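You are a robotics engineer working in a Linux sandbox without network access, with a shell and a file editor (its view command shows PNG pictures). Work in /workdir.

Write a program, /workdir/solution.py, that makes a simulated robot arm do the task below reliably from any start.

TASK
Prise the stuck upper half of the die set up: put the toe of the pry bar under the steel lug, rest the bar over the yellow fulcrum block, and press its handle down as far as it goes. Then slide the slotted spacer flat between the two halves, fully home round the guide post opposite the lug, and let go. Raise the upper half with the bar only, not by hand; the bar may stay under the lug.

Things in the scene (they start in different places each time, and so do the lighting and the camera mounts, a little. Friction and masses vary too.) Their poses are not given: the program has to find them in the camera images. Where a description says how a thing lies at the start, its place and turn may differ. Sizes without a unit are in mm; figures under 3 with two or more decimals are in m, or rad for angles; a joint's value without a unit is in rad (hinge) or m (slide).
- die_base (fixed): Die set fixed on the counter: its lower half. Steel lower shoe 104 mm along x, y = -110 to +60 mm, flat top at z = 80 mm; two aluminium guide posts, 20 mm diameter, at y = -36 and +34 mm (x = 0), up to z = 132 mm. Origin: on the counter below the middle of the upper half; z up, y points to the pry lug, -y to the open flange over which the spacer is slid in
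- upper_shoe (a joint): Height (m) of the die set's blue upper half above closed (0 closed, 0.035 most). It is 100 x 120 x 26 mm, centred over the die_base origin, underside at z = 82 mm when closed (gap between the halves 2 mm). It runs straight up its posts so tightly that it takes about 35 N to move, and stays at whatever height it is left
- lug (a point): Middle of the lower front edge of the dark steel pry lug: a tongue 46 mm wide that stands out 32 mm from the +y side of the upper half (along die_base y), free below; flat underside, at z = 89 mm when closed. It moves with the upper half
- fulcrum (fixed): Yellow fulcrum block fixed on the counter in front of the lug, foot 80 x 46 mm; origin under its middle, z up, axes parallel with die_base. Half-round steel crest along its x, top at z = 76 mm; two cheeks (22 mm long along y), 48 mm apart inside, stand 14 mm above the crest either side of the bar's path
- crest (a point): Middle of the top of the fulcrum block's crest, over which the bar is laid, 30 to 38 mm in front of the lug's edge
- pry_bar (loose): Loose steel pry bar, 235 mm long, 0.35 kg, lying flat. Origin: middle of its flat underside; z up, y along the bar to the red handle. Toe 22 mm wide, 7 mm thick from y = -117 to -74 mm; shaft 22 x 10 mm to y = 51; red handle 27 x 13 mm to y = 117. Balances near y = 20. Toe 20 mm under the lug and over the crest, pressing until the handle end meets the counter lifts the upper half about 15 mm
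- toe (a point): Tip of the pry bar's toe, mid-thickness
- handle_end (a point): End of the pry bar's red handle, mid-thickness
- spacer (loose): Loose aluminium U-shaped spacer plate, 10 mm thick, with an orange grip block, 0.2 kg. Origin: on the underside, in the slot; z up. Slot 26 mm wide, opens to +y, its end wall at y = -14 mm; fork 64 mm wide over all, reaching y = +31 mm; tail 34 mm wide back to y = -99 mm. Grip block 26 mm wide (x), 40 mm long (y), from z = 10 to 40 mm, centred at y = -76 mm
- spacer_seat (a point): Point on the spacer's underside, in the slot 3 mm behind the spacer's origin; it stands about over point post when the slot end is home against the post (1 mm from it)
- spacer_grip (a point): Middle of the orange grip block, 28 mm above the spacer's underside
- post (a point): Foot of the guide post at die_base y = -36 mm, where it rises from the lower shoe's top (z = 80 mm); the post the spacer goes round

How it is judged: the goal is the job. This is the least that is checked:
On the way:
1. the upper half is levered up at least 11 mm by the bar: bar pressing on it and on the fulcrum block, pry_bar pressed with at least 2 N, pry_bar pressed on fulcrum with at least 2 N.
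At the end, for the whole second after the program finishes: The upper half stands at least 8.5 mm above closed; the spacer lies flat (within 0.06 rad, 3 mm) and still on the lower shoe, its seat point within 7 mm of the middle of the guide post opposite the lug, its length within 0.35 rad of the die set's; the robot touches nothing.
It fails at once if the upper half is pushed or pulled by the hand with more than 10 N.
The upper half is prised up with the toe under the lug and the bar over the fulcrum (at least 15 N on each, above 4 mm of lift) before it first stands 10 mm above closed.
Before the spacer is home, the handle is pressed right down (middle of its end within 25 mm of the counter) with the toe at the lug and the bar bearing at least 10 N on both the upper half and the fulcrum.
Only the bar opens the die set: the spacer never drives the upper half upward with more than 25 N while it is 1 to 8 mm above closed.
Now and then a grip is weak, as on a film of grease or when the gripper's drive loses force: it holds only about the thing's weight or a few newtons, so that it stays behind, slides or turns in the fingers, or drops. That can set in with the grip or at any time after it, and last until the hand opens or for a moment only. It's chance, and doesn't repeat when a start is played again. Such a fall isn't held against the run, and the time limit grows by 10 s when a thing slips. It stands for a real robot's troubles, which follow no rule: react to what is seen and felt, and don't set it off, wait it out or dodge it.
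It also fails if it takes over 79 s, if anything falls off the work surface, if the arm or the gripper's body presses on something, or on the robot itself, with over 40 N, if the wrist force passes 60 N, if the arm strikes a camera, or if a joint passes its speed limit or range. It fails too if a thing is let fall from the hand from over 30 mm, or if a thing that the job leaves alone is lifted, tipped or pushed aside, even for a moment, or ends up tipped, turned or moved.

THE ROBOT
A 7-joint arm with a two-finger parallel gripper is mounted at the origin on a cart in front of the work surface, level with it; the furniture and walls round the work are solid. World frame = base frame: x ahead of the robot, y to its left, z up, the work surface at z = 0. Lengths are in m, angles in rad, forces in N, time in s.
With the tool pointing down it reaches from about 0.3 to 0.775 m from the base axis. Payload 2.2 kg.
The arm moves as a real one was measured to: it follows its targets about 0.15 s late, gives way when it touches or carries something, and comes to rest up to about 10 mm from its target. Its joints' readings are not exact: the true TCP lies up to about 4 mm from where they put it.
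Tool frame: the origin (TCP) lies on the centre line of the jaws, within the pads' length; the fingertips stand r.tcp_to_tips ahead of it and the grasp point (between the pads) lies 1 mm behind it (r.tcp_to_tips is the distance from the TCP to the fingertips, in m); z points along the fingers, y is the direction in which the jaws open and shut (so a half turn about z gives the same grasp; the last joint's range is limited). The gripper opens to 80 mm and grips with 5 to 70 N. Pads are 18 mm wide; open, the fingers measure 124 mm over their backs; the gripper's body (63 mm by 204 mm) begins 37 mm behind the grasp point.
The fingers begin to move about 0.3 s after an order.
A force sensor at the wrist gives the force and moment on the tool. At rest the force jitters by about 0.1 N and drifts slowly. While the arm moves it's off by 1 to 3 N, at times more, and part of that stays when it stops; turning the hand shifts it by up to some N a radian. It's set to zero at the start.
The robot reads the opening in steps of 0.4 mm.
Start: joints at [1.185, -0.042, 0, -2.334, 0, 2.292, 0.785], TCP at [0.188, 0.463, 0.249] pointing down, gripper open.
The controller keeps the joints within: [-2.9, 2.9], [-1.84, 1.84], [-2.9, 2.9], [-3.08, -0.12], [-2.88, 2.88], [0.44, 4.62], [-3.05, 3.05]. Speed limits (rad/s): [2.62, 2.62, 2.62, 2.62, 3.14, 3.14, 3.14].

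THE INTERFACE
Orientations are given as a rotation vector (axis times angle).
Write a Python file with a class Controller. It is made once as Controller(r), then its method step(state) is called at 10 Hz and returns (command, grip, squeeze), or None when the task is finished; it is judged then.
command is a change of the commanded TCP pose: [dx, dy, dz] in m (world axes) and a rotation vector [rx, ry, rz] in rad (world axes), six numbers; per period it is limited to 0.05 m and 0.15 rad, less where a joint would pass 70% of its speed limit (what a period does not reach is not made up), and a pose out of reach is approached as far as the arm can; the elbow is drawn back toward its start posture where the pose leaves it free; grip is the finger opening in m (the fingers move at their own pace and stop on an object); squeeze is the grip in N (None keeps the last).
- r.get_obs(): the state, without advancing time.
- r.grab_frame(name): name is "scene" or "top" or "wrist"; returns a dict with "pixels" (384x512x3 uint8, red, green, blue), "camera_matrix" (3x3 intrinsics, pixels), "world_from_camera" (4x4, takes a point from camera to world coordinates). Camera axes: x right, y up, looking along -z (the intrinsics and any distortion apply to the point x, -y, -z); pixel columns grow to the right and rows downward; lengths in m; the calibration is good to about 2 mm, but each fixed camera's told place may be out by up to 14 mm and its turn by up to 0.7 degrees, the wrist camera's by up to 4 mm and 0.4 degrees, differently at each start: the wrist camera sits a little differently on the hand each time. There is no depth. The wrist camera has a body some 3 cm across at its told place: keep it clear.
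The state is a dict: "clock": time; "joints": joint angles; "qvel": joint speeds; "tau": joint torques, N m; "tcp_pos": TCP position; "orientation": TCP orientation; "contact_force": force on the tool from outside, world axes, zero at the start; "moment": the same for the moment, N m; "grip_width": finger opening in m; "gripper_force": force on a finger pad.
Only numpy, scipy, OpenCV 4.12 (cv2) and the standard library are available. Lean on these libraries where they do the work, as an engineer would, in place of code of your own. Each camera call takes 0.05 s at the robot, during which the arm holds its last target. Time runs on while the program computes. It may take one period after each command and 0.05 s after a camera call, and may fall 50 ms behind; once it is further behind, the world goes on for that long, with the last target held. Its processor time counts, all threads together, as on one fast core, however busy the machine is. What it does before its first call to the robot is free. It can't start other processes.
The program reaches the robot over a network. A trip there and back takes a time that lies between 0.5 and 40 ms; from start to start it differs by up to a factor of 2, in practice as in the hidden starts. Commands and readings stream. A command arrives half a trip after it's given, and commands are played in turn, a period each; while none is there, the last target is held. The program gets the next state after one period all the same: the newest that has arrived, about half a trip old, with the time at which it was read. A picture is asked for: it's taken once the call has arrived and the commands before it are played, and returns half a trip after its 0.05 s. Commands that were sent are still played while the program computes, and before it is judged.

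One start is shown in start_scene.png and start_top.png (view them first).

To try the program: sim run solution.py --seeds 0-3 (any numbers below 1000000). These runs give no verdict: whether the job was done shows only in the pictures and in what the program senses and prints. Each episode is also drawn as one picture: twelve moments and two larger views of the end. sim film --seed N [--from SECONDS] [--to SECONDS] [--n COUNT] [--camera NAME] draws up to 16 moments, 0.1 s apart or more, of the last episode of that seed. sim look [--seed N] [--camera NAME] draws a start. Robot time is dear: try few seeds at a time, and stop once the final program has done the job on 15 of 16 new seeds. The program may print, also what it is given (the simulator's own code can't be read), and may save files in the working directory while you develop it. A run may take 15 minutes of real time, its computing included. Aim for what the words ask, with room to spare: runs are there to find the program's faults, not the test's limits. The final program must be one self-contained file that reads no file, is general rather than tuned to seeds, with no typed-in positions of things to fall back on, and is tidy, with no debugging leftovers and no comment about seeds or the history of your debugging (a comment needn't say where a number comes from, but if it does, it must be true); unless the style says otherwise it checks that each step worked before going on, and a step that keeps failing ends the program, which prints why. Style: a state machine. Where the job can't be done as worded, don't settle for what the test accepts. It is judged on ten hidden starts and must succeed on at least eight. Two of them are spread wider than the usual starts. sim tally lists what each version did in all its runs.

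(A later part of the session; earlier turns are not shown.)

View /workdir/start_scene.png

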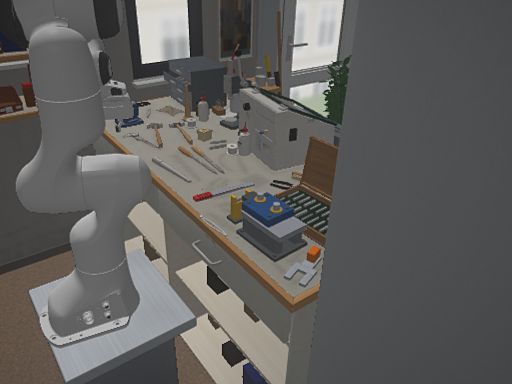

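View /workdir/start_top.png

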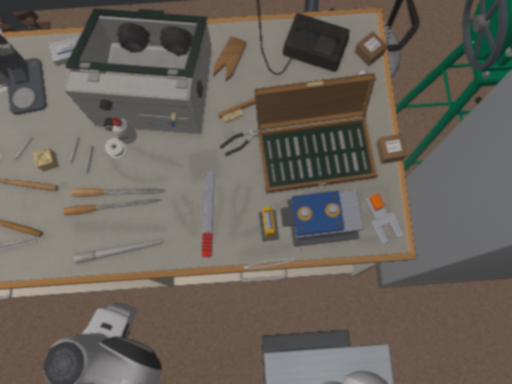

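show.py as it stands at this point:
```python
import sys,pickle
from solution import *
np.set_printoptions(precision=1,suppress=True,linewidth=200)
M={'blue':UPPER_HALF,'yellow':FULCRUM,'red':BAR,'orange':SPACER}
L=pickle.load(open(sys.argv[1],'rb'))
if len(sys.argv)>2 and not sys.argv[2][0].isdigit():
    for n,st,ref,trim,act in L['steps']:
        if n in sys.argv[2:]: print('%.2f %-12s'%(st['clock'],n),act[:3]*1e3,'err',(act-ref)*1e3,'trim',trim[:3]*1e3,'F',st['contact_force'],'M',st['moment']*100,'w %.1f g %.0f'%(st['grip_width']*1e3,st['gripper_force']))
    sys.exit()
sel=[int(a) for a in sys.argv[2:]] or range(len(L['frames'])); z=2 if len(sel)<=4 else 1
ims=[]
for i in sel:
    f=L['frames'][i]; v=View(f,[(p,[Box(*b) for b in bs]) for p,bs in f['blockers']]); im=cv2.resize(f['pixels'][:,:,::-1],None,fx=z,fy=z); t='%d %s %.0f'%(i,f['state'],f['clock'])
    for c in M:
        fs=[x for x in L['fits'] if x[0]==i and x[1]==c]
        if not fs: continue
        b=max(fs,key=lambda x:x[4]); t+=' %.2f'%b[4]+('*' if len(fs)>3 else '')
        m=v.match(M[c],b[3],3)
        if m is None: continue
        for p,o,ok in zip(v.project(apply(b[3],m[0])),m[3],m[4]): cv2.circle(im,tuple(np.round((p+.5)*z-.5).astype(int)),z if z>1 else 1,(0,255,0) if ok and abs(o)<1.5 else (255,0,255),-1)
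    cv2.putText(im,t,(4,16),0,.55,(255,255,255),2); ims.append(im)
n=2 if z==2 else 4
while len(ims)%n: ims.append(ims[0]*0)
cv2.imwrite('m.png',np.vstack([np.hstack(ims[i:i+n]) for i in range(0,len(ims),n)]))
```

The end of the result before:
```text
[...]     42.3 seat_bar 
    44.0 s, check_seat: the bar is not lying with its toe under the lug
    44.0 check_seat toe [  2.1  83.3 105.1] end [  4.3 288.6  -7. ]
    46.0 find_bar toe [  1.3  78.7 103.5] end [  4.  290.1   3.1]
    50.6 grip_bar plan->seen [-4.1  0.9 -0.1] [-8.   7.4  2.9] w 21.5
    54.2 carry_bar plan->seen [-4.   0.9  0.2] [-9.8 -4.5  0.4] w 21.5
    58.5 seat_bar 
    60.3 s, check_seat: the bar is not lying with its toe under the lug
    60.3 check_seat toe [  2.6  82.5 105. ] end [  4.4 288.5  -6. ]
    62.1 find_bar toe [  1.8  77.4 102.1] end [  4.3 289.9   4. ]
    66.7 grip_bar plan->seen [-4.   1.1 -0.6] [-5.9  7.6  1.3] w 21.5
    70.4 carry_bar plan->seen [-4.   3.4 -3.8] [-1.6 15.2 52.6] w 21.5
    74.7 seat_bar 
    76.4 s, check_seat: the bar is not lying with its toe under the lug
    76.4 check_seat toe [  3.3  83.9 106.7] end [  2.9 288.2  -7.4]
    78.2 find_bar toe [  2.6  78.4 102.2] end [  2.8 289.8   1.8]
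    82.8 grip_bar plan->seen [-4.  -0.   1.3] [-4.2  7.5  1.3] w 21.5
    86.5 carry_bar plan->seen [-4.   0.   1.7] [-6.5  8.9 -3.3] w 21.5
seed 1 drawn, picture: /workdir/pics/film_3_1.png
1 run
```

```bash
cd /workdir; python3 show.py d/r140480.pkl grip_bar carry_bar seat_bar check_seat press check_lift | head -200; python3 show.py d/r140480.pkl 0 1 2 3 4 5 6 7
```

View /workdir/m.png

```text
6.87 grip_bar     [572.6 236.1 183. ] err [  2.4  -0.9   0.9 -27.8  -9.7  -1.5] trim [0.1 2.2 1.1] F [-1.9  2.3 -0. ] M [ 2.4 -6.2 -4.7] w 80.1 g 0
7.05 grip_bar     [571.9 237.6 182.7] err [  0.4  -2.2   8.9 -28.9 -12.9  -8.8] trim [-0.5  1.9  1.6] F [-1.9  2.1 -0.3] M [ 4.4 -5.2 -4.4] w 80.1 g 0
7.15 grip_bar     [571.7 237.8 182.5] err [ -2.4  -7.4  25.2 -33.  -22.5 -21.4] trim [-1.   1.4  1.9] F [-2.2  2.4  0.3] M [ 1.5 -6.5 -4.4] w 80.1 g 0
7.25 grip_bar     [570.7 238.7 181.5] err [ -6.8 -13.4  44.8 -37.1 -34.2 -39.1] trim [-1.   1.4  1.9] F [-2.1  1.8  0.4] M [  2.  -10.6  -5.2] w 80.1 g 0
7.35 grip_bar     [567.8 240.4 175.9] err [-12.3 -17.1  55.6 -38.4 -44.1 -58.2] trim [-1.   1.4  1.9] F [-3.7  1.2  1.7] M [-2.4 -3.7 -5. ] w 76.7 g 0
7.45 grip_bar     [567.  245.1 161.7] err [-14.4 -15.2  49.6 -36.1 -41.8 -60.1] trim [-1.   1.4  1.9] F [-1.6  1.9  3. ] M [-1.9 -4.2 -4.2] w 67.7 g 0
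7.55 grip_bar     [568.  251.3 140.3] err [-13.7  -9.7  30.3 -31.5 -33.5 -52.1] trim [-1.   1.4  1.9] F [-3.1  1.   0.2] M [ 1.9 -5.2 -4. ] w 57.8 g 0
7.65 grip_bar     [569.3 255.8 119.9] err [-12.4  -5.2  11.4 -27.5 -26.2 -42.2] trim [2.3 2.1 1.6] F [-3.2  1.2 -1.1] M [ 0.2 -1.2 -4.6] w 52.5 g 0
7.75 grip_bar     [571.6 258.2 109.1] err [-10.1  -2.9   6.5 -25.4 -21.5 -34.2] trim [5.2 2.8 2.3] F [-2.9  1.1 -0.6] M [-1.  -2.7 -4.4] w 52.2 g 0
7.85 grip_bar     [574.9 259.2 108.5] err [ -6.8  -1.8  17.8 -23.4 -15.6 -26.1] trim [7.3 3.3 2.7] F [-3.   2.9 -0.6] M [-1.7 -1.3 -4.7] w 52.2 g 0
7.95 grip_bar     [578.3 259.6 110.5] err [ -3.4  -1.4  36.2 -18.4  -8.3 -16.7] trim [7.3 3.3 2.7] F [-1.5  2.3  1. ] M [-2.3 -3.9 -4.2] w 52.2 g 0
8.05 grip_bar     [580.1 259.6 107.7] err [ -1.6  -1.4  51.2 -12.   -2.5 -10.1] trim [7.3 3.3 2.7] F [-2.9  3.   0.6] M [-4.3 -1.1 -5. ] w 52.2 g 0
8.15 grip_bar     [580.3 259.4  96.5] err [-1.5 -1.6 56.3 -6.8  0.3 -7.8] trim [7.3 3.3 2.7] F [-1.5  0.9  1.3] M [-4.6 -1.2 -4.4] w 52.2 g 0
8.25 grip_bar     [578.9 258.9  78.2] err [-2.9 -2.1 49.9 -4.4 -0.1 -8.7] trim [7.3 3.3 2.7] F [-3.7  2.2  0.1] M [-5.4  2.  -5.2] w 52.2 g 0
8.35 grip_bar     [577.8 258.7  58.2] err [-3.9 -2.3 35.8 -3.1 -1.1 -9. ] trim [7.3 3.3 2.7] F [-3.3  2.3 -0.4] M [-6.4  4.2 -4.8] w 52.2 g 0
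8.45 grip_bar     [578.1 258.9  41.1] err [-3.6 -2.1 20.2 -2.6 -1.1 -7.9] trim [7.3 3.3 2.7] F [-1.4  2.2 -1.1] M [-5.4  3.5 -4.8] w 52.2 g 0
8.55 grip_bar     [579.3 259.4  29.5] err [-2.4 -1.6  8.7 -2.9  0.1 -6.3] trim [8.  3.8 2. ] F [-2.7  2.7 -1. ] M [-6.1  2.3 -4.4] w 52.2 g 0
8.65 grip_bar     [581.  260.1  24.4] err [-0.7 -0.9  3.5 -3.6  2.2 -4.8] trim [8.2 4.1 1.3] F [-2.6  2.2 -0.9] M [-5.8  1.5 -4.8] w 52.2 g 0
8.75 grip_bar     [582.5 260.9  24.2] err [ 0.7 -0.1  3.3 -4.1  4.7 -3.2] trim [8.  4.2 0.3] F [-1.9  2.  -0.2] M [-6.5  1.2 -4.4] w 52.2 g 0
8.85 grip_bar     [583.6 261.7  25.2] err [ 1.9  0.7  4.4 -4.1  7.2 -1.2] trim [ 7.4  3.9 -1. ] F [-2.   1.9  0.1] M [-5.7  0.  -4.5] w 52.2 g 0
8.95 grip_bar     [583.5 262.2  25.3] err [ 1.8  1.2  4.4 -3.9  8.2 -1.4] trim [ 6.9  3.6 -2.3] F [-2.5  2.1 -0. ] M [-7.1  3.3 -4.4] w 52.2 g 0
9.05 grip_bar     [583.1 262.4  24.6] err [ 1.4  1.4  4.9 -3.6  8.2 -2.6] trim [ 6.5  3.2 -3.4] F [-2.   2.  -0.1] M [-6.9  2.6 -4.3] w 52.2 g 0
9.15 grip_bar     [582.5 262.4  23.2] err [ 0.8  1.4  5.9 -3.4  7.7 -3.9] trim [ 6.2  2.7 -4.1] F [-2.1  2.1  0.4] M [-6.3  2.1 -4.5] w 52.2 g 0
9.25 grip_bar     [582.1 262.2  21.4] err [ 0.4  1.2  6.5 -3.5  7.1 -4.6] trim [ 6.1  2.4 -4.4] F [-1.8  2.3  0.3] M [-6.   1.9 -4.2] w 52.2 g 0
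9.35 grip_bar     [581.6 261.9  19.1] err [-0.1  0.8  6.5 -3.7  6.5 -4.8] trim [ 6.1  2.1 -4.4] F [-2.5  1.6  0.2] M [-5.8  1.1 -4.8] w 52.2 g 0
9.45 grip_bar     [581.1 261.5  16.2] err [-0.6  0.4  5.9 -3.8  6.  -4.6] trim [ 6.3  2.  -4.2] F [-2.6  2.4  0. ] M [-6.6  1.7 -5. ] w 52.2 g 0
9.55 grip_bar     [580.7 261.1  13.2] err [-1.   0.1  5.4 -3.5  5.3 -3.7] trim [ 6.6  2.  -3.8] F [-2.   2.5  0.2] M [-5.9  2.  -4.8] w 52.2 g 0
9.65 grip_bar     [580.7 261.   11.9] err [ 0.   0.  -1.5  0.   0.   0. ] trim [ 6.6  2.  -3.8] F [-5.6  0.6  7.1] M [-30.8  99.4   2.4] w 52.2 g 4
9.75 grip_bar     [580.7 261.1  11.9] err [-0.   0.1 -1.5  2.6 -1.1  0.5] trim [ 6.6  2.  -3.8] F [-5.2  1.1  7.4] M [-21.9  87.1   1.1] w 52.2 g 3
9.85 grip_bar     [580.7 261.2  12. ] err [ 0.   0.2 -1.4  4.1 -1.6  0.9] trim [ 6.6  1.9 -3.7] F [-6.   0.5  6.6] M [-37.3  95.1   3.3] w 52.2 g 3
9.95 grip_bar     [580.7 261.2  12. ] err [ 0.   0.2 -1.4  4.  -1.   0.6] trim [ 6.6  1.9 -3.3] F [-6.   0.6  6.3] M [-33.2  96.5   2.5] w 52.2 g 3
10.05 grip_bar     [580.6 261.5  12. ] err [-0.1  0.5 -1.5  3.9  0.3 -0. ] trim [ 6.6  1.7 -2.9] F [-4.7  1.9  4.6] M [-13.3  72.2  -1. ] w 48.8 g 2
10.15 grip_bar     [580.5 261.8  12. ] err [-0.2  0.8 -1.4  4.3  1.3 -0.2] trim [ 6.7  1.5 -2.4] F [-2.6  2.2  0.5] M [-4.9  9.5 -3.8] w 39.7 g 0
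10.25 grip_bar     [581.1 261.2  12.1] err [ 0.4  0.2 -1.3  4.3  1.5  1.4] trim [ 6.6  1.4 -2. ] F [-2.1  1.9  0.2] M [-6.1  2.6 -4.6] w 29.5 g 0
10.35 grip_bar     [581.1 261.1  12.1] err [ 0.4  0.1 -1.3  4.5  1.9  1.2] trim [ 6.5  1.4 -1.6] F [-2.5  2.1 -2.1] M [-3.1  5.4 -4.9] w 21.5 g 65
10.45 carry_bar    [581.1 261.1  12.1] err [ 0.4  0.1 -2.8  5.   2.   1.2] trim [ 6.3  1.4 -1.2] F [-2.1  2.8 -1.5] M [ 1.9  4.  -7.2] w 21.2 g 65
10.63 carry_bar    [581.1 261.1  12.1] err [ 0.4  0.1 -8.4  5.6  1.9  1.2] trim [ 6.2  1.4 -0.8] F [-2.2  2.6 -1.6] M [  2.6   3.7 -10. ] w 21.2 g 65
10.73 carry_bar    [581.1 261.1  12.1] err [  0.4   0.1 -19.6   5.8   1.9   1.2] trim [ 6.1  1.3 -0.3] F [-2.4  2.4 -1.5] M [ -0.2   9.1 -10.2] w 21.2 g 65
10.83 carry_bar    [581.4 261.1  12.3] err [  0.7   0.1 -34.8   6.9   1.5   2. ] trim [ 6.1  1.3 -0.3] F [-2.8  2.2 -3.7] M [-11.7   9.8  -4. ] w 21.2 g 65
10.93 carry_bar    [583.4 261.7  14.5] err [  2.7   0.7 -49.3   8.3   2.6   6.6] trim [ 6.1  1.3 -0.3] F [-2.4  2.1 -4. ] M [-13.5  11.7  -3.5] w 21.2 g 65
11.03 carry_bar    [587.5 263.4  23.3] err [  6.8   2.4 -57.4   9.6   7.7  19.6] trim [ 6.1  1.3 -0.3] F [-3.7  1.  -3.6] M [-16.5  18.   -4.7] w 21.2 g 65
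11.13 carry_bar    [592.5 265.9  38.9] err [ 11.8   4.8 -57.2  10.4  14.   33.1] trim [ 6.1  1.3 -0.3] F [-2.1  2.7 -4.2] M [-11.1   7.1  -4.1] w 21.2 g 65
11.23 carry_bar    [595.1 267.4  57.8] err [ 14.4   6.4 -49.5  10.7  17.3  36.5] trim [ 6.1  1.3 -0.3] F [-1.9  3.3 -2.8] M [-10.9   7.9  -4.2] w 21.2 g 65
11.33 carry_bar    [595.3 267.7  76.7] err [ 14.6   6.7 -36.2  10.8  18.6  35.5] trim [ 6.1  1.3 -0.3] F [-2.4  4.  -2.9] M [-12.5  10.6  -4.4] w 21.2 g 65
11.43 carry_bar    [594.1 267.2  92.7] err [ 13.4   6.2 -21.6  10.7  18.9  33.1] trim [ 6.1  1.3 -0.3] F [-3.   1.2 -3.6] M [-12.7  10.7  -4.8] w 21.2 g 65
11.53 carry_bar    [592.4 266.4 103.7] err [ 12.2   5.4 -10.6  -0.8  18.6  30.6] trim [ 2.5 -0.3  1.1] F [-2.3  1.  -2.4] M [-13.   11.1  -4.5] w 21.2 g 65
11.72 carry_bar    [589.7 265.  108.6] err [ 11.2   4.1  -5.7 -46.8  17.1  27.3] trim [-0.1 -1.5  2.5] F [-2.2  1.3 -3. ] M [-12.3   9.7  -4.5] w 21.2 g 65
11.82 carry_bar    [588.  264.2 107. ] err [  13.     3.4   -7.3 -137.3   15.6   24.8] trim [-2.4 -2.5  4.7] F [-2.1  2.3 -3.4] M [-12.8   9.2  -4.6] w 21.2 g 65
11.92 carry_bar    [585.6 263.4 105.9] err [  15.4    2.8   -8.4 -257.6   11.4   20. ] trim [-2.4 -2.5  4.7] F [-2.2  2.3 -3.4] M [-13.2   6.6  -6.1] w 21.2 g 65
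12.02 carry_bar    [581.8 263.2 106.4] err [  16.9    2.7   -7.9 -361.4    6.1   14.4] trim [-2.4 -2.5  4.7] F [-0.4  1.4 -4. ] M [-9.9  3.4 -7.4] w 21.2 g 65
12.12 carry_bar    [576.8 263.1 108.3] err [  17.2    2.8   -6.  -423.3    3.     9.5] trim [-2.4 -2.5  4.7] F [-1.8  2.8 -4.2] M [-8.4  4.1 -6. ] w 21.2 g 65
12.22 carry_bar    [571.4 262.6 109.7] err [  17.     2.5   -4.6 -452.8    2.6    6.9] trim [-2.4 -2.5  4.7] F [-1.4  1.9 -1.7] M [-9.2  2.6 -5.2] w 21.2 g 65
12.32 carry_bar    [565.8 261.9 109.8] err [  16.7    1.9   -4.5 -465.     3.3    5.4] trim [-2.4 -2.5  4.7] F [-2.2  0.8 -4. ] M [-11.5   1.1  -4.8] w 21.2 g 65
12.42 carry_bar    [560.4 261.4 109.4] err [  16.5    1.6   -4.9 -469.9    4.4    5. ] trim [-2.4 -2.5  4.7] F [-3.   0.4 -1.9] M [-11.4  -0.5  -3.5] w 21.2 g 65
12.52 carry_bar    [555.1 261.4 109.1] err [  16.5    1.8   -5.2 -471.7    5.6    5.5] trim [-2.4 -2.5  4.7] F [-3.4  1.4 -1.1] M [-11.2  -2.4  -3.2] w 21.2 g 65
12.62 carry_bar    [549.8 261.6 109.1] err [  16.4    2.2   -5.2 -472.2    6.4    6.6] trim [-2.4 -2.5  4.7] F [-1.7  0.9 -2.6] M [-10.   -4.7  -3.1] w 21.2 g 65
12.72 carry_bar    [544.5 261.7 109.2] err [  16.4    2.5   -5.1 -472.3    6.8    7.8] trim [-2.4 -2.5  4.7] F [-3.3 -0.7 -1.3] M [-9.5 -5.6 -2.7] w 21.2 g 65
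12.82 carry_bar    [539.2 261.7 109.4] err [  16.3    2.6   -4.9 -472.3    6.9    9.1] trim [-2.4 -2.5  4.7] F [-1.6  0.5 -3. ] M [-8.4 -6.4 -2.6] w 21.2 g 65
12.92 carry_bar    [533.8 261.6 109.5] err [  16.3    2.8   -4.8 -472.2    6.8   10.4] trim [-2.4 -2.5  4.7] F [-0.9  0.7 -1.7] M [-8.  -7.4 -1.7] w 21.2 g 65
13.02 carry_bar    [528.5 261.6 109.5] err [  16.2    2.9   -4.8 -472.     6.5   11.8] trim [-2.4 -2.5  4.7] F [-2.7 -0.8 -3.1] M [-6.5 -8.  -2. ] w 21.2 g 65
13.12 carry_bar    [523.2 261.6 109.5] err [  16.2    3.    -4.8 -471.9    6.    13.1] trim [-2.4 -2.5  4.7] F [-1.8  1.7 -2.4] M [-5.9 -8.3 -1. ] w 21.2 g 65
13.22 carry_bar    [517.8 261.5 109.5] err [  16.     3.2   -4.8 -471.8    6.    14. ] trim [-2.4 -2.5  4.7] F [ 0.3 -0.8 -2. ] M [-4.5 -8.8 -0.9] w 21.2 g 65
13.32 carry_bar    [512.3 261.3 109.6] err [  15.8    3.1   -4.7 -471.7    6.6   14.6] trim [-2.4 -2.5  4.7] F [-0.2  1.2 -3.7] M [-3.4 -9.9 -0.2] w 21.2 g 65
13.42 carry_bar    [506.7 261.  109.7] err [  15.5    3.1   -4.6 -471.6    7.9   15.2] trim [-2.4 -2.5  4.7] F [-1.7 -1.1 -4.2] M [-2.8 -9.6 -0.5] w 21.2 g 65
13.52 carry_bar    [501.1 260.7 109.9] err [  15.1    2.9   -4.4 -471.6   10.1   16.1] trim [-2.4 -2.5  4.7] F [-1.  -0.6 -3.6] M [-1.3 -8.7 -0.8] w 21.2 g 65
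13.62 carry_bar    [495.3 260.3 110.1] err [  14.6    2.6   -4.2 -471.5   13.1   17.6] trim [-2.4 -2.5  4.7] F [-1.2 -0.9 -3.5] M [-0.5 -9.2 -0.2] w 21.2 g 65
13.72 carry_bar    [489.6 259.8 110.3] err [  14.1    2.3   -4.  -471.5   16.5   20. ] trim [-2.4 -2.5  4.7] F [-1.2 -0.8 -4.1] M [ 0.3 -9.9 -0.2] w 21.2 g 65
13.82 carry_bar    [483.7 259.2 110.6] err [  13.5    1.9   -3.7 -471.5   20.3   23.7] trim [-2.4 -2.5  4.7] F [ 0.9 -1.9 -4.8] M [ 1.7 -9.6  0.6] w 21.2 g 65
13.92 carry_bar    [477.9 258.6 110.8] err [  13.     1.5   -3.4 -471.5   23.1   28.3] trim [-2.4 -2.5  4.7] F [-0.6 -0.4 -2.6] M [ 0.9 -8.9 -0.2] w 21.2 g 65
14.02 carry_bar    [472.5 258.3 111. ] err [  12.4    1.4   -3.3 -460.2   21.6   32.3] trim [-2.4 -2.5  4.7] F [ 0.2 -1.2 -4.3] M [  3.1 -10.   -0.2] w 21.2 g 65
14.12 carry_bar    [467.2 258.2 111. ] err [  10.6    1.4   -3.3 -414.6   17.5   34.9] trim [-2.4 -2.5  4.7] F [ 0.9 -0.2 -3.8] M [ 2.2 -9.6  0. ] w 21.2 g 65
14.22 carry_bar    [462.  258.  110.9] err [   7.1    1.2   -3.4 -326.3   11.8   36.2] trim [-2.4 -2.5  4.7] F [-0.3 -0.6 -2.6] M [ 2.1 -8.  -0.2] w 21.2 g 65
14.32 carry_bar    [457.3 257.7 110.9] err [   2.9    1.    -3.4 -217.5    5.8   36. ] trim [-2.4 -2.5  4.7] F [ 0.   0.8 -3. ] M [ 2.3 -6.1  0.6] w 21.2 g 65
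14.42 carry_bar    [454.  257.1 111.1] err [  -0.5    0.4   -3.2 -125.4    1.9   34. ] trim [-1.7 -2.5  5.6] F [-0.3  0.6 -4.1] M [ 2.2 -4.2  1.3] w 21.2 g 65
14.52 carry_bar    [452.3 256.3 111.6] err [ -2.2  -0.4  -2.7 -68.4   0.1  31.6] trim [-0.9 -2.4  6.4] F [-0.2  1.2 -3.5] M [ 0.5 -4.9  1.5] w 21.2 g 65
14.62 carry_bar    [451.9 256.3 112.1] err [ -2.5  -0.5  -2.2 -34.6  -2.3  27.7] trim [-0.2 -2.3  7.1] F [ 0.5  1.2 -3.5] M [ 1.  -4.4 -0.7] w 21.2 g 65
14.72 carry_bar    [452.5 256.6 112.9] err [-2.  -0.2 -1.4 -8.9 -6.  20.6] trim [ 0.4 -2.2  7.5] F [ 0.3  0.7 -3.2] M [ 1.3 -3.7 -1.2] w 21.2 g 65
14.82 carry_bar    [453.5 256.2 113.5] err [-1.  -0.5 -0.8  9.8 -8.5 12.6] trim [ 0.7 -2.1  7.7] F [ 0.5  0.3 -3.6] M [-2.3 -3.5 -0.1] w 21.2 g 65
14.92 carry_bar    [454.3 255.8 113.9] err [-0.1 -0.9 -0.4 21.5 -8.7  5.1] trim [ 0.8 -1.8  7.8] F [ 0.6  0.8 -3.4] M [-3.4 -2.1 -0.1] w 21.2 g 65
15.02 seat_bar     [454.8 255.8 114.2] err [-0.1  2.4  1.3 26.9  4.  -1.6] trim [ 0.7 -1.5  7.9] F [ 0.5 -0.  -3.2] M [-3.5 -1.8 -0.6] w 21.2 g 65
15.20 seat_bar     [454.8 256.4 114.5] err [-1.   9.6  4.6 31.7 31.8 -9.2] trim [ 0.5 -1.5  7.8] F [ 0.5  0.4 -3.7] M [-0.7  1.  -0.9] w 21.2 g 65
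15.30 seat_bar     [455.1 255.8 114.4] err [ -1.7  15.6   7.4  32.1  55.7 -12.7] trim [ 0.4 -1.4  7.7] F [-0.1  1.8 -3.6] M [ 6.8  3.2 -0.1] w 21.2 g 65
15.40 seat_bar     [455.9 251.9 113. ] err [ -1.8  18.3   8.8  25.6  75.2 -15.4] trim [ 0.1 -1.3  7.5] F [ 1.1  1.3 -2.6] M [ 5.4  0.6 -0.9] w 21.2 g 65
15.50 seat_bar     [456.6 245.3 110. ] err [ -2.   18.3   8.8  16.1  84.1 -13.8] trim [-0.1 -1.3  7.3] F [ 0.8  1.1 -3.6] M [-2.3  0.4 -0.9] w 21.2 g 65
15.60 seat_bar     [457.2 238.2 106.9] err [-2.  14.4  7.2  6.6 74.6 -9.8] trim [-0.1 -1.   7.1] F [-0.1  0.5 -3.7] M [-7. -1. -1.] w 21.2 g 65
15.70 seat_bar     [457.8 230.8 104.3] err [-1.3  7.1  4.5 -1.7 49.6 -5.1] trim [-0.1 -0.6  6.9] F [-0.  -0.1 -4.5] M [-11.2  -0.6  -0.9] w 21.2 g 65
15.80 seat_bar     [458.9 223.3 102. ] err [-0.3 -0.4  2.3 -7.5 26.1 -1.6] trim [-0.1  0.3  6.6] F [ 0.8  0.  -4.1] M [-24.6  -1.4  -0.8] w 21.2 g 65
15.90 seat_bar     [459.8 219.6 101.3] err [ 0.7 -4.1  1.5 -9.2  9.1 -0.8] trim [-0.3  1.6  6.1] F [ 0.4 -0.1 -1.8] M [-42.2   4.4  -5.1] w 21.2 g 65
16.00 seat_bar     [459.8 220.2 101.5] err [ 0.7 -3.5  1.7 -7.9 -0.   0.1] trim [-0.5  2.6  5.6] F [ 0.7 -1.8 -0.9] M [-87.8  -4.8  -1.1] w 21.2 g 65
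16.10 seat_bar     [459.5 221.3 101.6] err [ 0.4 -2.4  1.9 -4.9 -5.6  0.2] trim [-0.7  3.4  5.1] F [ 0.3 -1.7 -0.5] M [-95.9  -5.6  -0.5] w 21.2 g 65
16.20 seat_bar     [459.4 221.8 101.7] err [ 0.2 -1.9  1.9 -2.4 -8.8  0.4] trim [-0.7  3.9  4.5] F [-0.1 -1.5 -0.2] M [-102.4   -2.3   -2.2] w 21.2 g 65
16.30 seat_bar     [459.3 221.9 101.7] err [ -0.1   0.    2.2  -1.1 -10.    0.5] trim [-0.8  4.5  3.9] F [ 0.3 -1.5 -0.2] M [-106.4   -0.5   -3.7] w 21.2 g 65
16.40 seat_bar     [459.  222.6 101.7] err [ -0.9   4.3   2.8   0.8 -10.1   0.4] trim [-0.8  4.8  3.3] F [ 1.  -1.9 -0.1] M [-110.   -12.6    1.2] w 21.2 g 65
16.50 seat_bar     [458.5 223.7 101.7] err [ -1.8   9.    3.4   3.2 -10.1   0.1] trim [-0.6  4.7  2.7] F [ 0.7 -1.6 -0. ] M [-104.5  -13.6    1.7] w 21.2 g 65
16.60 seat_bar     [458.5 223.7 101.6] err [-2.4 12.6  3.9  4.  -9.3 -0.4] trim [-0.3  3.9  2.1] F [0.2 1.2 0.4] M [-45.8   1.   -3.5] w 21.2 g 65
16.70 seat_bar     [458.7 223.2 101.3] err [-2.7 15.7  4.2  3.8 -8.4 -1.2] trim [0.1 2.3 1.3] F [-0.1  2.5  1. ] M [-24.4   1.9  -3.5] w 21.2 g 65
16.80 seat_bar     [459.3 220.6 100.5] err [-2.6 16.7  4.   3.3 -6.3 -2. ] trim [0.5 0.3 0.6] F [0.2 2.8 1.1] M [-19.4   1.8  -2.2] w 21.2 g 65
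< truncated lines 98-103 >
...6] err [  1.    1.6   4.4  -0.2 -48.9  -2.1] trim [-0.7 -3.7 -0.7] F [0.5 2.5 2.9] M [-7.1 -2.3 -0.7] w 21.2 g 65
17.50 seat_bar     [464.8 191.5  94.1] err [  1.2  -0.6   6.8  -0.9 -81.3  -1.8] trim [-1.  -3.8 -0.7] F [1.  3.  3.2] M [-9.  -8.5 -0.4] w 21.2 g 65
17.60 seat_bar     [464.5 191.2  93.5] err [   1.    -1.2    9.2    3.2 -109.4   -2.1] trim [-1.  -3.8 -0.7] F [0.4 2.7 4. ] M [-6.9 -1.3 -2.1] w 21.2 g 65
17.70 seat_bar     [463.5 191.4  92.5] err [  -0.    -1.3   11.    12.4 -121.1   -4.1] trim [-1.  -3.8 -0.7] F [2.6 3.2 1.7] M [-10.4 -37.1   7.9] w 21.2 g 65
17.80 seat_bar     [462.5 191.5  91. ] err [  -0.9   -1.5   12.4   18.4 -123.1   -7.4] trim [-1.  -3.8 -0.7] F [2.2 1.8 0.7] M [-13.1 -41.6  11.7] w 21.2 g 65
17.90 seat_bar     [461.1 191.3  88.2] err [  -2.3   -1.9   11.1   21.  -106.7   -9.4] trim [-1.  -3.8 -0.7] F [3.3 2.6 1.5] M [-12.3 -50.7  16.1] w 21.2 g 65
18.00 seat_bar     [460.  191.2  85.5] err [ -3.4  -1.9   8.3  23.3 -74.3 -12.9] trim [-0.  -3.3 -2. ] F [2.9 1.9 2.3] M [-17.  -56.6  20.7] w 21.2 g 65
18.10 seat_bar     [460.  191.4  83.3] err [ -3.4  -1.7   6.2  23.2 -46.9 -18.2] trim [ 1.  -2.8 -3.6] F [3.2 1.6 2.4] M [-26.3 -45.5  17.4] w 21.2 g 65
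18.20 seat_bar     [460.4 191.6  81.7] err [ -3.   -1.6   4.6  19.2 -30.1 -22. ] trim [ 1.9 -2.4 -4.9] F [1.8 1.4 3.5] M [-36.7 -22.    9.1] w 21.2 g 65
18.30 seat_bar     [461.1 191.7  80.6] err [ -2.3  -1.5   3.4  10.8 -20.8 -23.6] trim [ 2.6 -1.9 -6. ] F [0.9 1.6 3.4] M [-35.8  -4.1   1. ] w 21.2 g 65
18.40 seat_bar     [461.6 191.8  79.8] err [ -1.8  -1.4   2.7   3.9 -12.  -19.5] trim [ 3.1 -1.5 -6.8] F [0.4 0.6 5.5] M [-42.9  24.3   5.2] w 21.2 g 65
18.50 seat_bar     [462.  191.9  79.6] err [ -1.4  -1.3   2.5  -1.4  -3.7 -12.5] trim [ 3.6 -1.1 -7.5] F [-0.9  0.6  6.2] M [-44.1  34.8   8. ] w 21.2 g 65
18.60 seat_bar     [462.3 192.   79.3] err [-1.1 -1.2  2.1 -4.5  2.8 -5. ] trim [ 3.9 -0.8 -8.2] F [-1.4  0.3  7. ] M [-49.   49.4   6. ] w 21.2 g 65
18.70 seat_bar     [462.6 192.1  79.1] err [-0.8 -1.1  2.  -6.2  7.5  1.1] trim [ 4.1 -0.5 -8.8] F [-1.4  0.   7.9] M [-51.1  59.8   1.1] w 21.2 g 65
18.80 seat_bar     [462.9 192.3  78.1] err [-0.5 -0.9  0.9 -7.5  9.7  4.2] trim [ 4.3 -0.2 -9. ] F [0.6 0.9 0.9] M [15.1 -3.   0.1] w 24.6 g 0
18.90 seat_bar     [462.7 192.1  73.9] err [-0.7 -1.1 -3.2 -7.3 11.9 10.3] trim [ 4.5  0.1 -8.1] F [0.5 0.3 0.6] M [14.8  0.1 -0.5] w 33.6 g 0
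19.00 seat_bar     [463.1 192.   70.7] err [-0.3 -1.2 -6.4 -7.2 13.4 14.3] trim [ 4.6  0.5 -6.2] F [ 0.4  0.9 -0.6] M [15.1 -0.9 -1.1] w 43.5 g 0
19.10 seat_bar     [464.  192.3  70. ] err [ 0.6 -0.9 -7.1 -7.2 13.5 14.4] trim [ 4.4  0.7 -4. ] F [ 0.6  1.1 -0.4] M [15.  -1.1 -0.3] w 53.7 g 0
19.20 seat_bar     [465.  192.7  70.6] err [ 1.6 -0.4 -6.5 -7.4 13.  12.5] trim [ 3.9  0.9 -2. ] F [0.3 0.6 0.1] M [15.1 -2.3 -0.3] w 59.3 g 0
19.30 check_seat   [465.7 193.1  71.1] err [ 2.3 -0.  -7.7 -7.4 12.6 10.9] trim [ 3.2  0.9 -0.2] F [ 0.6  0.6 -0.2] M [15.2 -2.3 -0.3] w 59.7 g 0
19.40 check_seat   [466.1 193.4  71.4] err [  2.7   0.2 -12.4  -7.4  12.3  10. ] trim [2.4 0.8 1.5] F [ 0.9  0.6 -0.1] M [15.2 -1.3 -0.7] w 60.1 g 0
19.50 check_seat   [466.4 193.6  72. ] err [  3.    0.5 -18.5  -7.3  12.    8.9] trim [1.5 0.7 3.1] F [0.4 1.  0. ] M [14.9  0.4 -0.9] w 60.1 g 0
19.60 check_seat   [467.7 194.2  74.7] err [  4.3   1.1 -20.7  -7.9  10.4   3.5] trim [0.2 0.3 4.7] F [0.1 0.4 0.1] M [14.7  2.2 -0.7] w 60.1 g 0
19.70 check_seat   [470.3 195.4  80.9] err [  6.9   2.3 -16.3  -7.9   6.9  -7.7] trim [-1.9 -0.3  5.9] F [-0.1 -0.1  0.4] M [14.5  0.2  0.3] w 60.1 g 0
19.80 check_seat   [471.9 196.2  88.7] err [  8.8   1.9  -9.6  -5.6   5.5 -19.9] trim [-4.4 -1.3  6.7] F [ 2.1 -0.2  0.3] M [14.1 -0.9 -0. ] w 60.1 g 0
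19.90 check_seat   [470.8 195.8  95.5] err [  9.1  -3.2  -7.7  -3.3  13.3 -25.2] trim [-6.6 -2.1  6.8] F [0.4 1.2 0.3] M [12.2  0.9 -0.5] w 60.1 g 0
20.00 check_seat   [467.9 194.5  99.5] err [  8.8 -13.8 -13.4  -1.6  32.8 -22.3] trim [-8.  -2.4  6.2] F [0.2 0.8 0.5] M [11.4  4.1 -0.7] w 60.1 g 0
20.10 check_seat   [464.8 194.3 101.9] err [  9.1 -25.7 -23.2  -0.9  55.7 -15.7] trim [-8.  -2.4  6.2] F [ 0.1  0.7 -0.8] M [ 5.6  2.7 -1. ] w 60.1 g 0
20.20 check_seat   [461.9 198.7 106. ] err [  8.8 -30.5 -28.9  -0.4  66.2  -9. ] trim [-8.  -2.4  6.2] F [0.6 1.4 0.3] M [ 1.7  0.8 -1.1] w 60.1 g 0
20.30 check_seat   [458.6 208.8 114.4] err [  6.9 -25.1 -25.3   0.7  56.7  -6.2] trim [-8.  -2.4  6.2] F [ 0.3  0.2 -1.4] M [ 4.   1.2 -0.6] w 60.1 g 0
20.40 check_seat   [454.9 220.9 126.6] err [  3.5 -14.1 -14.4   2.5  35.8  -7.5] trim [-8.  -2.4  6.2] F [-0.4  0.6 -0.6] M [ 7.4  1.7 -0.3] w 60.1 g 0
20.50 check_seat   [451.7 230.1 138.3] err [ 0.3 -5.  -2.7  3.9 17.  -8.6] trim [-7.7 -2.4  5.4] F [0.7 1.8 0.3] M [ 8.7  3.3 -0.3] w 60.1 g 0
20.60 check_seat   [449.8 233.7 145. ] err [-1.6 -1.3  4.1  4.2  6.9 -7.8] trim [-7.1 -2.3  3.9] F [-0.2  0.9  0.5] M [ 5.2  1.8 -0.5] w 60.1 g 0
20.70 check_seat   [448.8 233.8 145.9] err [-2.6 -1.3  5.   3.3  3.1 -5.2] trim [-6.4 -1.9  2.4] F [1.3 1.2 0.4] M [ 3.9 -2.6 -0.4] w 60.1 g 0
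20.80 check_seat   [447.5 233.3 144.9] err [-3.9 -1.7  3.9  2.6  1.3 -1.5] trim [-5.2 -1.4  1.3] F [ 0.4  0.3 -0.4] M [-1.7  0.1 -1.1] w 60.1 g 0
20.90 press        [446.8 233.2 144.3] err [-4.6 -2.5  4.2  1.6 -2.3  0.5] trim [-3.8 -0.8  0.2] F [ 0.5 -0.1 -0.3] M [-3.3 -1.1 -1.2] w 60.1 g 0
21.08 press        [446.7 233.3 144.2] err [ -4.4  -5.    7.1  -0.  -12.4   1.4] trim [-2.4 -0.3 -0.7] F [ 0.4  0.7 -0.1] M [-1.2 -0.5  0.1] w 60.1 g 0
21.18 press        [446.5 233.2 143.8] err [ -4.1 -10.1  12.9  -0.9 -28.9   2.2] trim [-0.9  0.3 -1.6] F [ 0.4  0.5 -0.3] M [-1.8 -2.5 -1.5] w 60.1 g 0
21.28 press        [446.  233.1 142.2] err [ -3.9 -17.3  19.8  -1.8 -50.9   5.2] trim [ 0.7  1.2 -2.4] F [ 0.9  0.4 -0.2] M [-5.2 -2.2 -1.2] w 60.1 g 0
21.38 press        [445.2 235.2 138.8] err [ -4.  -22.1  24.9   1.5 -72.3  10.6] trim [ 0.7  1.2 -2.4] F [ 0.6 -0.7  0.1] M [-7.9 -3.7 -0.7] w 56.7 g 0
21.48 press        [444.  241.7 132.8] err [ -4.7 -20.8  25.1   7.2 -82.6  17.1] trim [ 0.7  1.2 -2.4] F [ 0.9 -0.1 -0.6] M [-6.1 -3.5 -0.4] w 47.6 g 0
21.58 press        [442.5 250.7 124.1] err [ -5.9 -14.3  19.6  11.5 -73.5  22.6] trim [ 0.7  1.2 -2.4] F [-0.3  0.1  0.2] M [ 2.8 -3.7 -1.2] w 37.8 g 0
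21.68 press        [441.1 259.3 114.5] err [ -7.3  -6.4  10.7  14.2 -55.6  27.2] trim [ 3.1  0.9 -3. ] F [1.5 1.2 0.7] M [10.5 -2.3 -1.2] w 27.6 g 0
21.78 press        [441.1 264.8 106.8] err [ -7.2  -0.9   3.   14.7 -39.3  29.5] trim [ 5.4  0.4 -2.9] F [ 0.5  1.3 -0.4] M [13.8 -1.8 -0.7] w 17.8 g 0
21.88 press        [443.2 266.7 102.8] err [ -5.2   1.   -1.   12.8 -27.3  27.4] trim [ 6.9 -0.  -2.5] F [-0.1  0.8 -0.3] M [14.1 -0.7 -0.5] w 7.6 g 0
21.98 press        [446.7 266.1 102.1] err [ -1.7   0.4   2.    8.3 -16.4  20.2] trim [ 7.4 -0.2 -1.9] F [0.2 0.5 0. ] M [12.1 -1.9 -0.8] w 1.1 g 0
22.08 press        [449.7 264.9 103. ] err [ 1.3 -0.8 10.2  3.6 -7.  11.8] trim [ 7.   0.1 -1.7] F [1.  0.8 0.1] M [11.3 -1.5 -0.8] w 0.4 g 0
22.18 press        [450.9 264.2 103.4] err [ 2.5 -1.5 17.9 -0.2  1.5  5.8] trim [ 6.3  0.5 -1.8] F [0.6 1.  0.4] M [11.2 -0.2 -0.7] w 0.4 g 0
22.28 press        [450.2 263.7 101.2] err [ 1.8 -2.  19.4 -2.8 10.   5.3] trim [ 6.3  0.5 -1.8] F [0.9 0.7 1.2] M [13.3  0.1 -0.8] w 0.4 g 0
22.38 press        [449.  263.8  95.3] err [ 0.6 -1.9 13.5 -4.2 15.2  5.8] trim [ 6.1  1.1 -3. ] F [0.3 0.4 0.6] M [15.7  1.4 -1.2] w 0.4 g 0
22.48 press        [448.  264.   87.4] err [-0.4 -1.7  5.6 -4.7 17.   6.2] trim [ 6.2  1.6 -3.8] F [0.6 0.2 0.3] M [17.3  1.7 -1.1] w 0.4 g 0
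22.58 press        [448.2 263.9  82.1] err [-0.2 -1.8  0.3 -5.1 16.3  4.7] trim [ 6.3  2.1 -3.9] F [-1.5 -0.1  8. ] M [-25.7  53.6  -9.2] w 0.4 g 4
22.68 press        [448.9 264.2  82.4] err [ 0.5 -1.5  3.6 -5.3 15.6  2.9] trim [ 6.1  2.6 -3.9] F [-1.6 -0.7  5.3] M [-23.3  51.   -6.8] w 0.4 g 2
22.78 press        [449.3 264.7  82.6] err [ 1.  -1.   6.8 -5.3 14.   0.3] trim [ 5.9  2.9 -3.9] F [-1.3  0.1  3.5] M [-10.4  37.4  -4.8] w 0.4 g 1
22.88 press        [450.  265.3  82.7] err [ 1.6 -0.4  9.8 -5.3 11.7 -3.1] trim [ 5.4  3.  -3.9] F [-0.7 -0.1  3.4] M [-18.3  28.6  -3.5] w 0.4 g 1
22.98 press        [450.2 265.3  81.9] err [ 1.8 -0.4 12.1 -5.3 10.9 -4.1] trim [ 4.8  3.1 -3.9] F [-1.9 -1.6  8. ] M [-55.6  60.2  -8.2] w 0.4 g 4
23.08 press        [450.1 265.3  81.6] err [ 1.7 -0.4 14.8 -5.4 10.2 -5.1] trim [ 4.3  3.2 -3.9] F [-2.1 -1.6  9.8] M [-69.9  61.8  -8.7] w 0.4 g 5
23.18 press        [450.  265.3  81.2] err [ 1.7 -0.4 17.4 -5.4  8.8 -6.8] trim [ 3.8  3.4 -3.9] F [-2.4 -2.4 12.6] M [-84.6  65.   -8.5] w 0.4 g 6
23.28 press        [449.9 265.2  80.8] err [ 1.6 -0.5 20.  -5.5  7.4 -8.6] trim [ 3.4  3.5 -3.9] F [-2.7 -2.2 14.6] M [-96.7  62.8  -8.9] w 0.4 g 7
23.38 press        [449.9 265.1  79.8] err [ 1.5 -0.6 22.  -5.5  6.2 -9.9] trim [ 2.9  3.7 -3.9] F [-1.8 -2.7 15.6] M [-103.9   50.2   -6.8] w 0.4 g 7
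23.48 press        [450.  265.1  77.8] err [  1.6  -0.6  23.   -5.6   5.  -11.1] trim [ 2.4  3.9 -3.9] F [-1.  -3.1 15.5] M [-106.4   33.3   -5.4] w 0.4 g 7
23.58 press        [450.1 265.   75.2] err [  1.7  -0.6  23.4  -4.9   3.8 -12.1] trim [ 1.9  4.1 -3.9] F [-1.2 -2.7 16. ] M [-107.9   16.6   -4.6] w 0.4 g 7
23.68 press        [450.2 264.8  72.5] err [  1.7  -0.5  23.7  -2.9   2.7 -12.6] trim [ 1.4  4.4 -3.9] F [ 0.2 -2.5 16. ] M [-110.3    0.6   -3.2] w 0.4 g 8
23.78 press        [450.1 264.5  70. ] err [  1.6  -0.5  24.2  -0.6   1.9 -12.5] trim [ 0.9  4.7 -3.9] F [ 1.1 -3.1 16.6] M [-112.7  -13.4   -1.6] w 0.4 g 8
23.88 press        [449.9 264.3  67.6] err [  1.4  -0.4  24.8   1.1   0.6 -11.5] trim [ 0.4  5.1 -3.9] F [ 1.5 -2.7 16.6] M [-116.9  -26.1   -0.8] w 0.4 g 8
23.98 press        [449.8 264.   65.2] err [ 1.2 -0.4 25.4  2.1 -0.3 -9.5] trim [-0.   5.4 -3.9] F [ 2.  -2.5 17.1] M [-119.3  -29.7    0.2] w 0.4 g 8
24.08 press        [449.7 263.7  62.7] err [ 1.  -0.3 25.9  2.4 -0.6 -6.5] trim [-0.4  5.8 -3.9] F [ 1.7 -3.6 17.1] M [-129.2  -34.5    0.5] w 0.4 g 8
24.18 press        [449.5 263.3  60.1] err [ 0.9 -0.2 26.3  2.2 -0.4 -3.4] trim [-0.7  6.2 -3.9] F [ 1.7 -4.2 18.4] M [-141.8  -37.7    0.5] w 0.4 g 8
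24.28 press        [449.5 262.9  57.4] err [ 0.7 -0.1 26.6  1.5 -0.1 -0.5] trim [-0.9  6.6 -3.9] F [ 2.3 -4.9 18.4] M [-152.7  -38.6    0.6] w 0.4 g 8
24.38 press        [449.4 262.4  54.7] err [ 0.5 -0.  26.8  0.7  0.3  1.7] trim [-1.1  7.1 -3.9] F [ 1.8 -5.  18. ] M [-161.9  -39.2    0.8] w 0.4 g 8
24.48 press        [449.3 261.9  51.9] err [ 0.4  0.1 27.1 -0.   0.5  3.3] trim [-1.3  7.6 -3.9] F [ 2.6 -5.1 18.6] M [-169.1  -39.1    0.7] w 0.4 g 8
24.58 press        [449.3 261.4  49.3] err [ 0.2  0.3 27.5 -0.7  0.3  3.9] trim [-1.5  8.  -3.9] F [ 1.9 -4.6 18.8] M [-158.1  -35.6   -2.3] w 0.4 g 8
24.68 press        [449.2 261.6  46.5] err [-0.   1.2 27.7 -0.9 -1.1  3.4] trim [-1.6  8.2 -3.9] F [ 1.8 -3.9 18.8] M [-145.7  -29.1    0.5] w 0.4 g 8
24.78 press        [449.  261.8  43.6] err [-0.3  2.3 27.8 -0.9 -2.5  2.7] trim [-1.6  8.2 -3.9] F [ 1.9 -3.4 18.2] M [-140.   -28.8    0.6] w 0.4 g 8
24.88 press        [448.9 262.   40.7] err [-0.5  3.5 27.9 -0.7 -4.   1.9] trim [-1.5  7.9 -3.9] F [ 1.5 -3.8 19. ] M [-135.4  -26.8    0.8] w 0.4 g 8
24.98 press        [448.8 262.1  37.7] err [-0.8  4.6 26.7 -0.5 -5.3  1.2] trim [-1.4  7.3 -3.9] F [ 1.7 -3.3 18.4] M [-121.9  -27.4   -0.5] w 0.4 g 8
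25.08 press        [448.9 261.5  34.8] err [-0.9  4.9 25.6 -0.6 -5.6  1. ] trim [-1.3  6.6 -3.9] F [ 1.9 -2.9 20.1] M [-126.4  -23.5   -0.6] w 0.4 g 8
25.18 press        [449.  260.5  32.1] err [-0.7  3.9 24.6 -0.7 -5.6  0.7] trim [-1.1  6.  -3.9] F [ 1.4 -2.4 19.2] M [-113.6  -19.7   -0.7] w 0.4 g 8
25.28 press        [449.2 260.2  31. ] err [-0.5  3.5 25.3 -0.7 -5.8  0.1] trim [-1.   5.1 -3.9] F [-1.3 -2.7 25.4] M [-134.3   38.5   -9.2] w 0.4 g 11
25.38 press        [449.2 260.2  31. ] err [-0.5  3.5 27.2 -0.7 -5.7  0.1] trim [-0.9  4.  -3.9] F [-1.8 -2.2 24.9] M [-119.9   42.2   -8.9] w 0.4 g 10
25.48 press        [449.2 260.1  30.9] err [-0.5  3.5 28.9 -0.4 -5.2 -0. ] trim [-0.7  3.  -3.9] F [-2.1 -1.9 25.9] M [-113.    47.    -9.3] w 0.4 g 11
25.58 press        [449.2 260.1  30.8] err [-0.6  3.4 30.6 -0.  -4.3 -0.2] trim [-0.5  2.  -3.9] F [-2.5 -1.  27.7] M [-105.8   53.4   -9.9] w 0.4 g 12
25.68 press        [449.2 260.   30.7] err [-0.6  3.4 32.3  0.4 -3.4 -0.5] trim [-0.4  1.  -3.9] F [-3.1 -0.8 29.6] M [-102.6   66.4  -11.8] w 0.4 g 13
25.78 press        [449.2 260.   30.7] err [-0.6  3.3 34.   0.7 -2.6 -0.7] trim [-0.2 -0.  -3.9] F [-3.8 -0.3 31.6] M [-99.1  81.  -14. ] w 0.4 g 14
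25.88 press        [449.2 259.9  30.6] err [-0.6  3.3 35.8  0.6 -2.1 -0.9] trim [-0.  -1.  -3.9] F [-4.4 -0.  33.3] M [-97.6  96.2 -15.7] w 0.4 g 15
25.98 press        [449.2 259.9  30.5] err [-0.6  3.2 37.5  0.3 -1.8 -1.1] trim [ 0.2 -2.  -3.9] F [-5.3  0.5 35.2] M [-95.3 112.7 -18.4] w 0.4 g 16
26.08 press        [449.2 259.8  30.4] err [-0.6  3.2 37.4 -0.  -1.7 -1.1] trim [ 0.3 -2.9 -3.9] F [-5.9  0.6 37.4] M [-93.7 127.7 -20.2] w 0.4 g 17
26.18 press        [449.2 259.8  30.4] err [-0.5  3.1 27.4 -0.2 -1.8 -1. ] trim [ 0.5 -3.9 -3.9] F [-6.7  1.  39.1] M [-92.2 143.7 -22.3] w 0.4 g 18
26.28 check_lift   [449.2 259.7  30.4] err [ 0.   0.  -1.5  0.   0.   0. ] trim [ 0.5 -3.9 -3.9] F [-7.1  1.6 39.4] M [-79.6 149.1 -21.9] w 0.4 g 18
26.38 check_lift   [449.3 259.7  30.4] err [ 0.1 -0.  -7.6  0.2 -0.5 -0. ] trim [ 0.5 -3.9 -3.9] F [-7.4  2.4 36.5] M [-53.9 152.9 -21.9] w 0.4 g 17
29.68 grip_bar     [453.2 202.5 215.7] err [-4.9  1.1 -1.4  4.7 -1.1 12.6] trim [-4.4  0.7  2.3] F [ 0.9  0.8 -0.2] M [ 0.8 -2.8 -1.1] w 80.1 g 0
29.87 grip_bar     [453.3 202.4 215.7] err [ -4.9   1.4   1.4   4.8 -14.1  13.2] trim [-2.9  0.5  2.9] F [0.7 0.7 0.4] M [-1.2 -2.4 -1.5] w 80.1 g 0
29.97 grip_bar     [453.4 202.  215.7] err [ -4.8   1.8   6.9   4.6 -37.   13.6] trim [-1.5  0.3  3.5] F [0.9 0.9 0.3] M [-0.9 -2.9 -0.5] w 80.1 g 0
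30.07 grip_bar     [453.6 201.6 215.7] err [ -4.8   2.3  14.5   4.3 -68.5  14.2] trim [-0.2  0.2  3.7] F [0.7 0.6 0.3] M [-1.5 -3.  -1.1] w 80.1 g 0
30.17 grip_bar     [453.6 201.5 215.7] err [  -5.     3.4   22.8    5.4 -102.6   14.8] trim [ 1.2 -0.   3. ] F [0.6 0.5 0.2] M [-0.6 -3.4 -1.7] w 76.7 g 0
30.27 grip_bar     [453.3 200.7 214.1] err [  -5.4    3.7   29.4   12.5 -125.    15.8] trim [ 1.2 -0.   3. ] F [1.  0.4 0.9] M [ 0.9 -1.5 -0.9] w 67.7 g 0
30.37 grip_bar     [453.2 198.8 208.1] err [  -5.7    2.9   31.8   15.9 -129.6   16.3] trim [ 1.2 -0.   3. ] F [1.6 0.6 1. ] M [ 3.9 -0.9 -0.6] w 57.8 g 0
30.47 grip_bar     [453.4 197.3 198.7] err [  -5.7    2.5   30.6   16.9 -126.7   16. ] trim [ 1.2 -0.   3. ] F [1.5 0.  0.1] M [10.2 -1.5 -0.8] w 52.5 g 0
Traceback (most recent call last):
  File "/workdir/show.py", line 8, in <module>
    if n in sys.argv[2:]: print('%.2f %-12s'%(st['clock'],n),act[:3]*1e3,'err',(act-ref)*1e3,'trim',trim[:3]*1e3,'F',st['contact_force'],'M',st['moment']*100,'w %.1f g %.0f'%(st['grip_width']*1e3,st['gripper_force']))
                          ~~~~~^^^^^^^^^^^^^^^^^^^^^^^^^^^^^^^^^^^^^^^^^^^^^^^^^^^^^^^^^^^^^^^^^^^^^^^^^^^^^^^^^^^^^^^^^^^^^^^^^^^^^^^^^^^^^^^^^^^^^^^^^^^^^^^^^^^^^^^^^^^^^^^^^^^^^^^^^^^^^^^^^^^^^^^^^^^^^^^^^^^^^^^^^^
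BrokenPipeError: [Errno 32] Broken pipe
```

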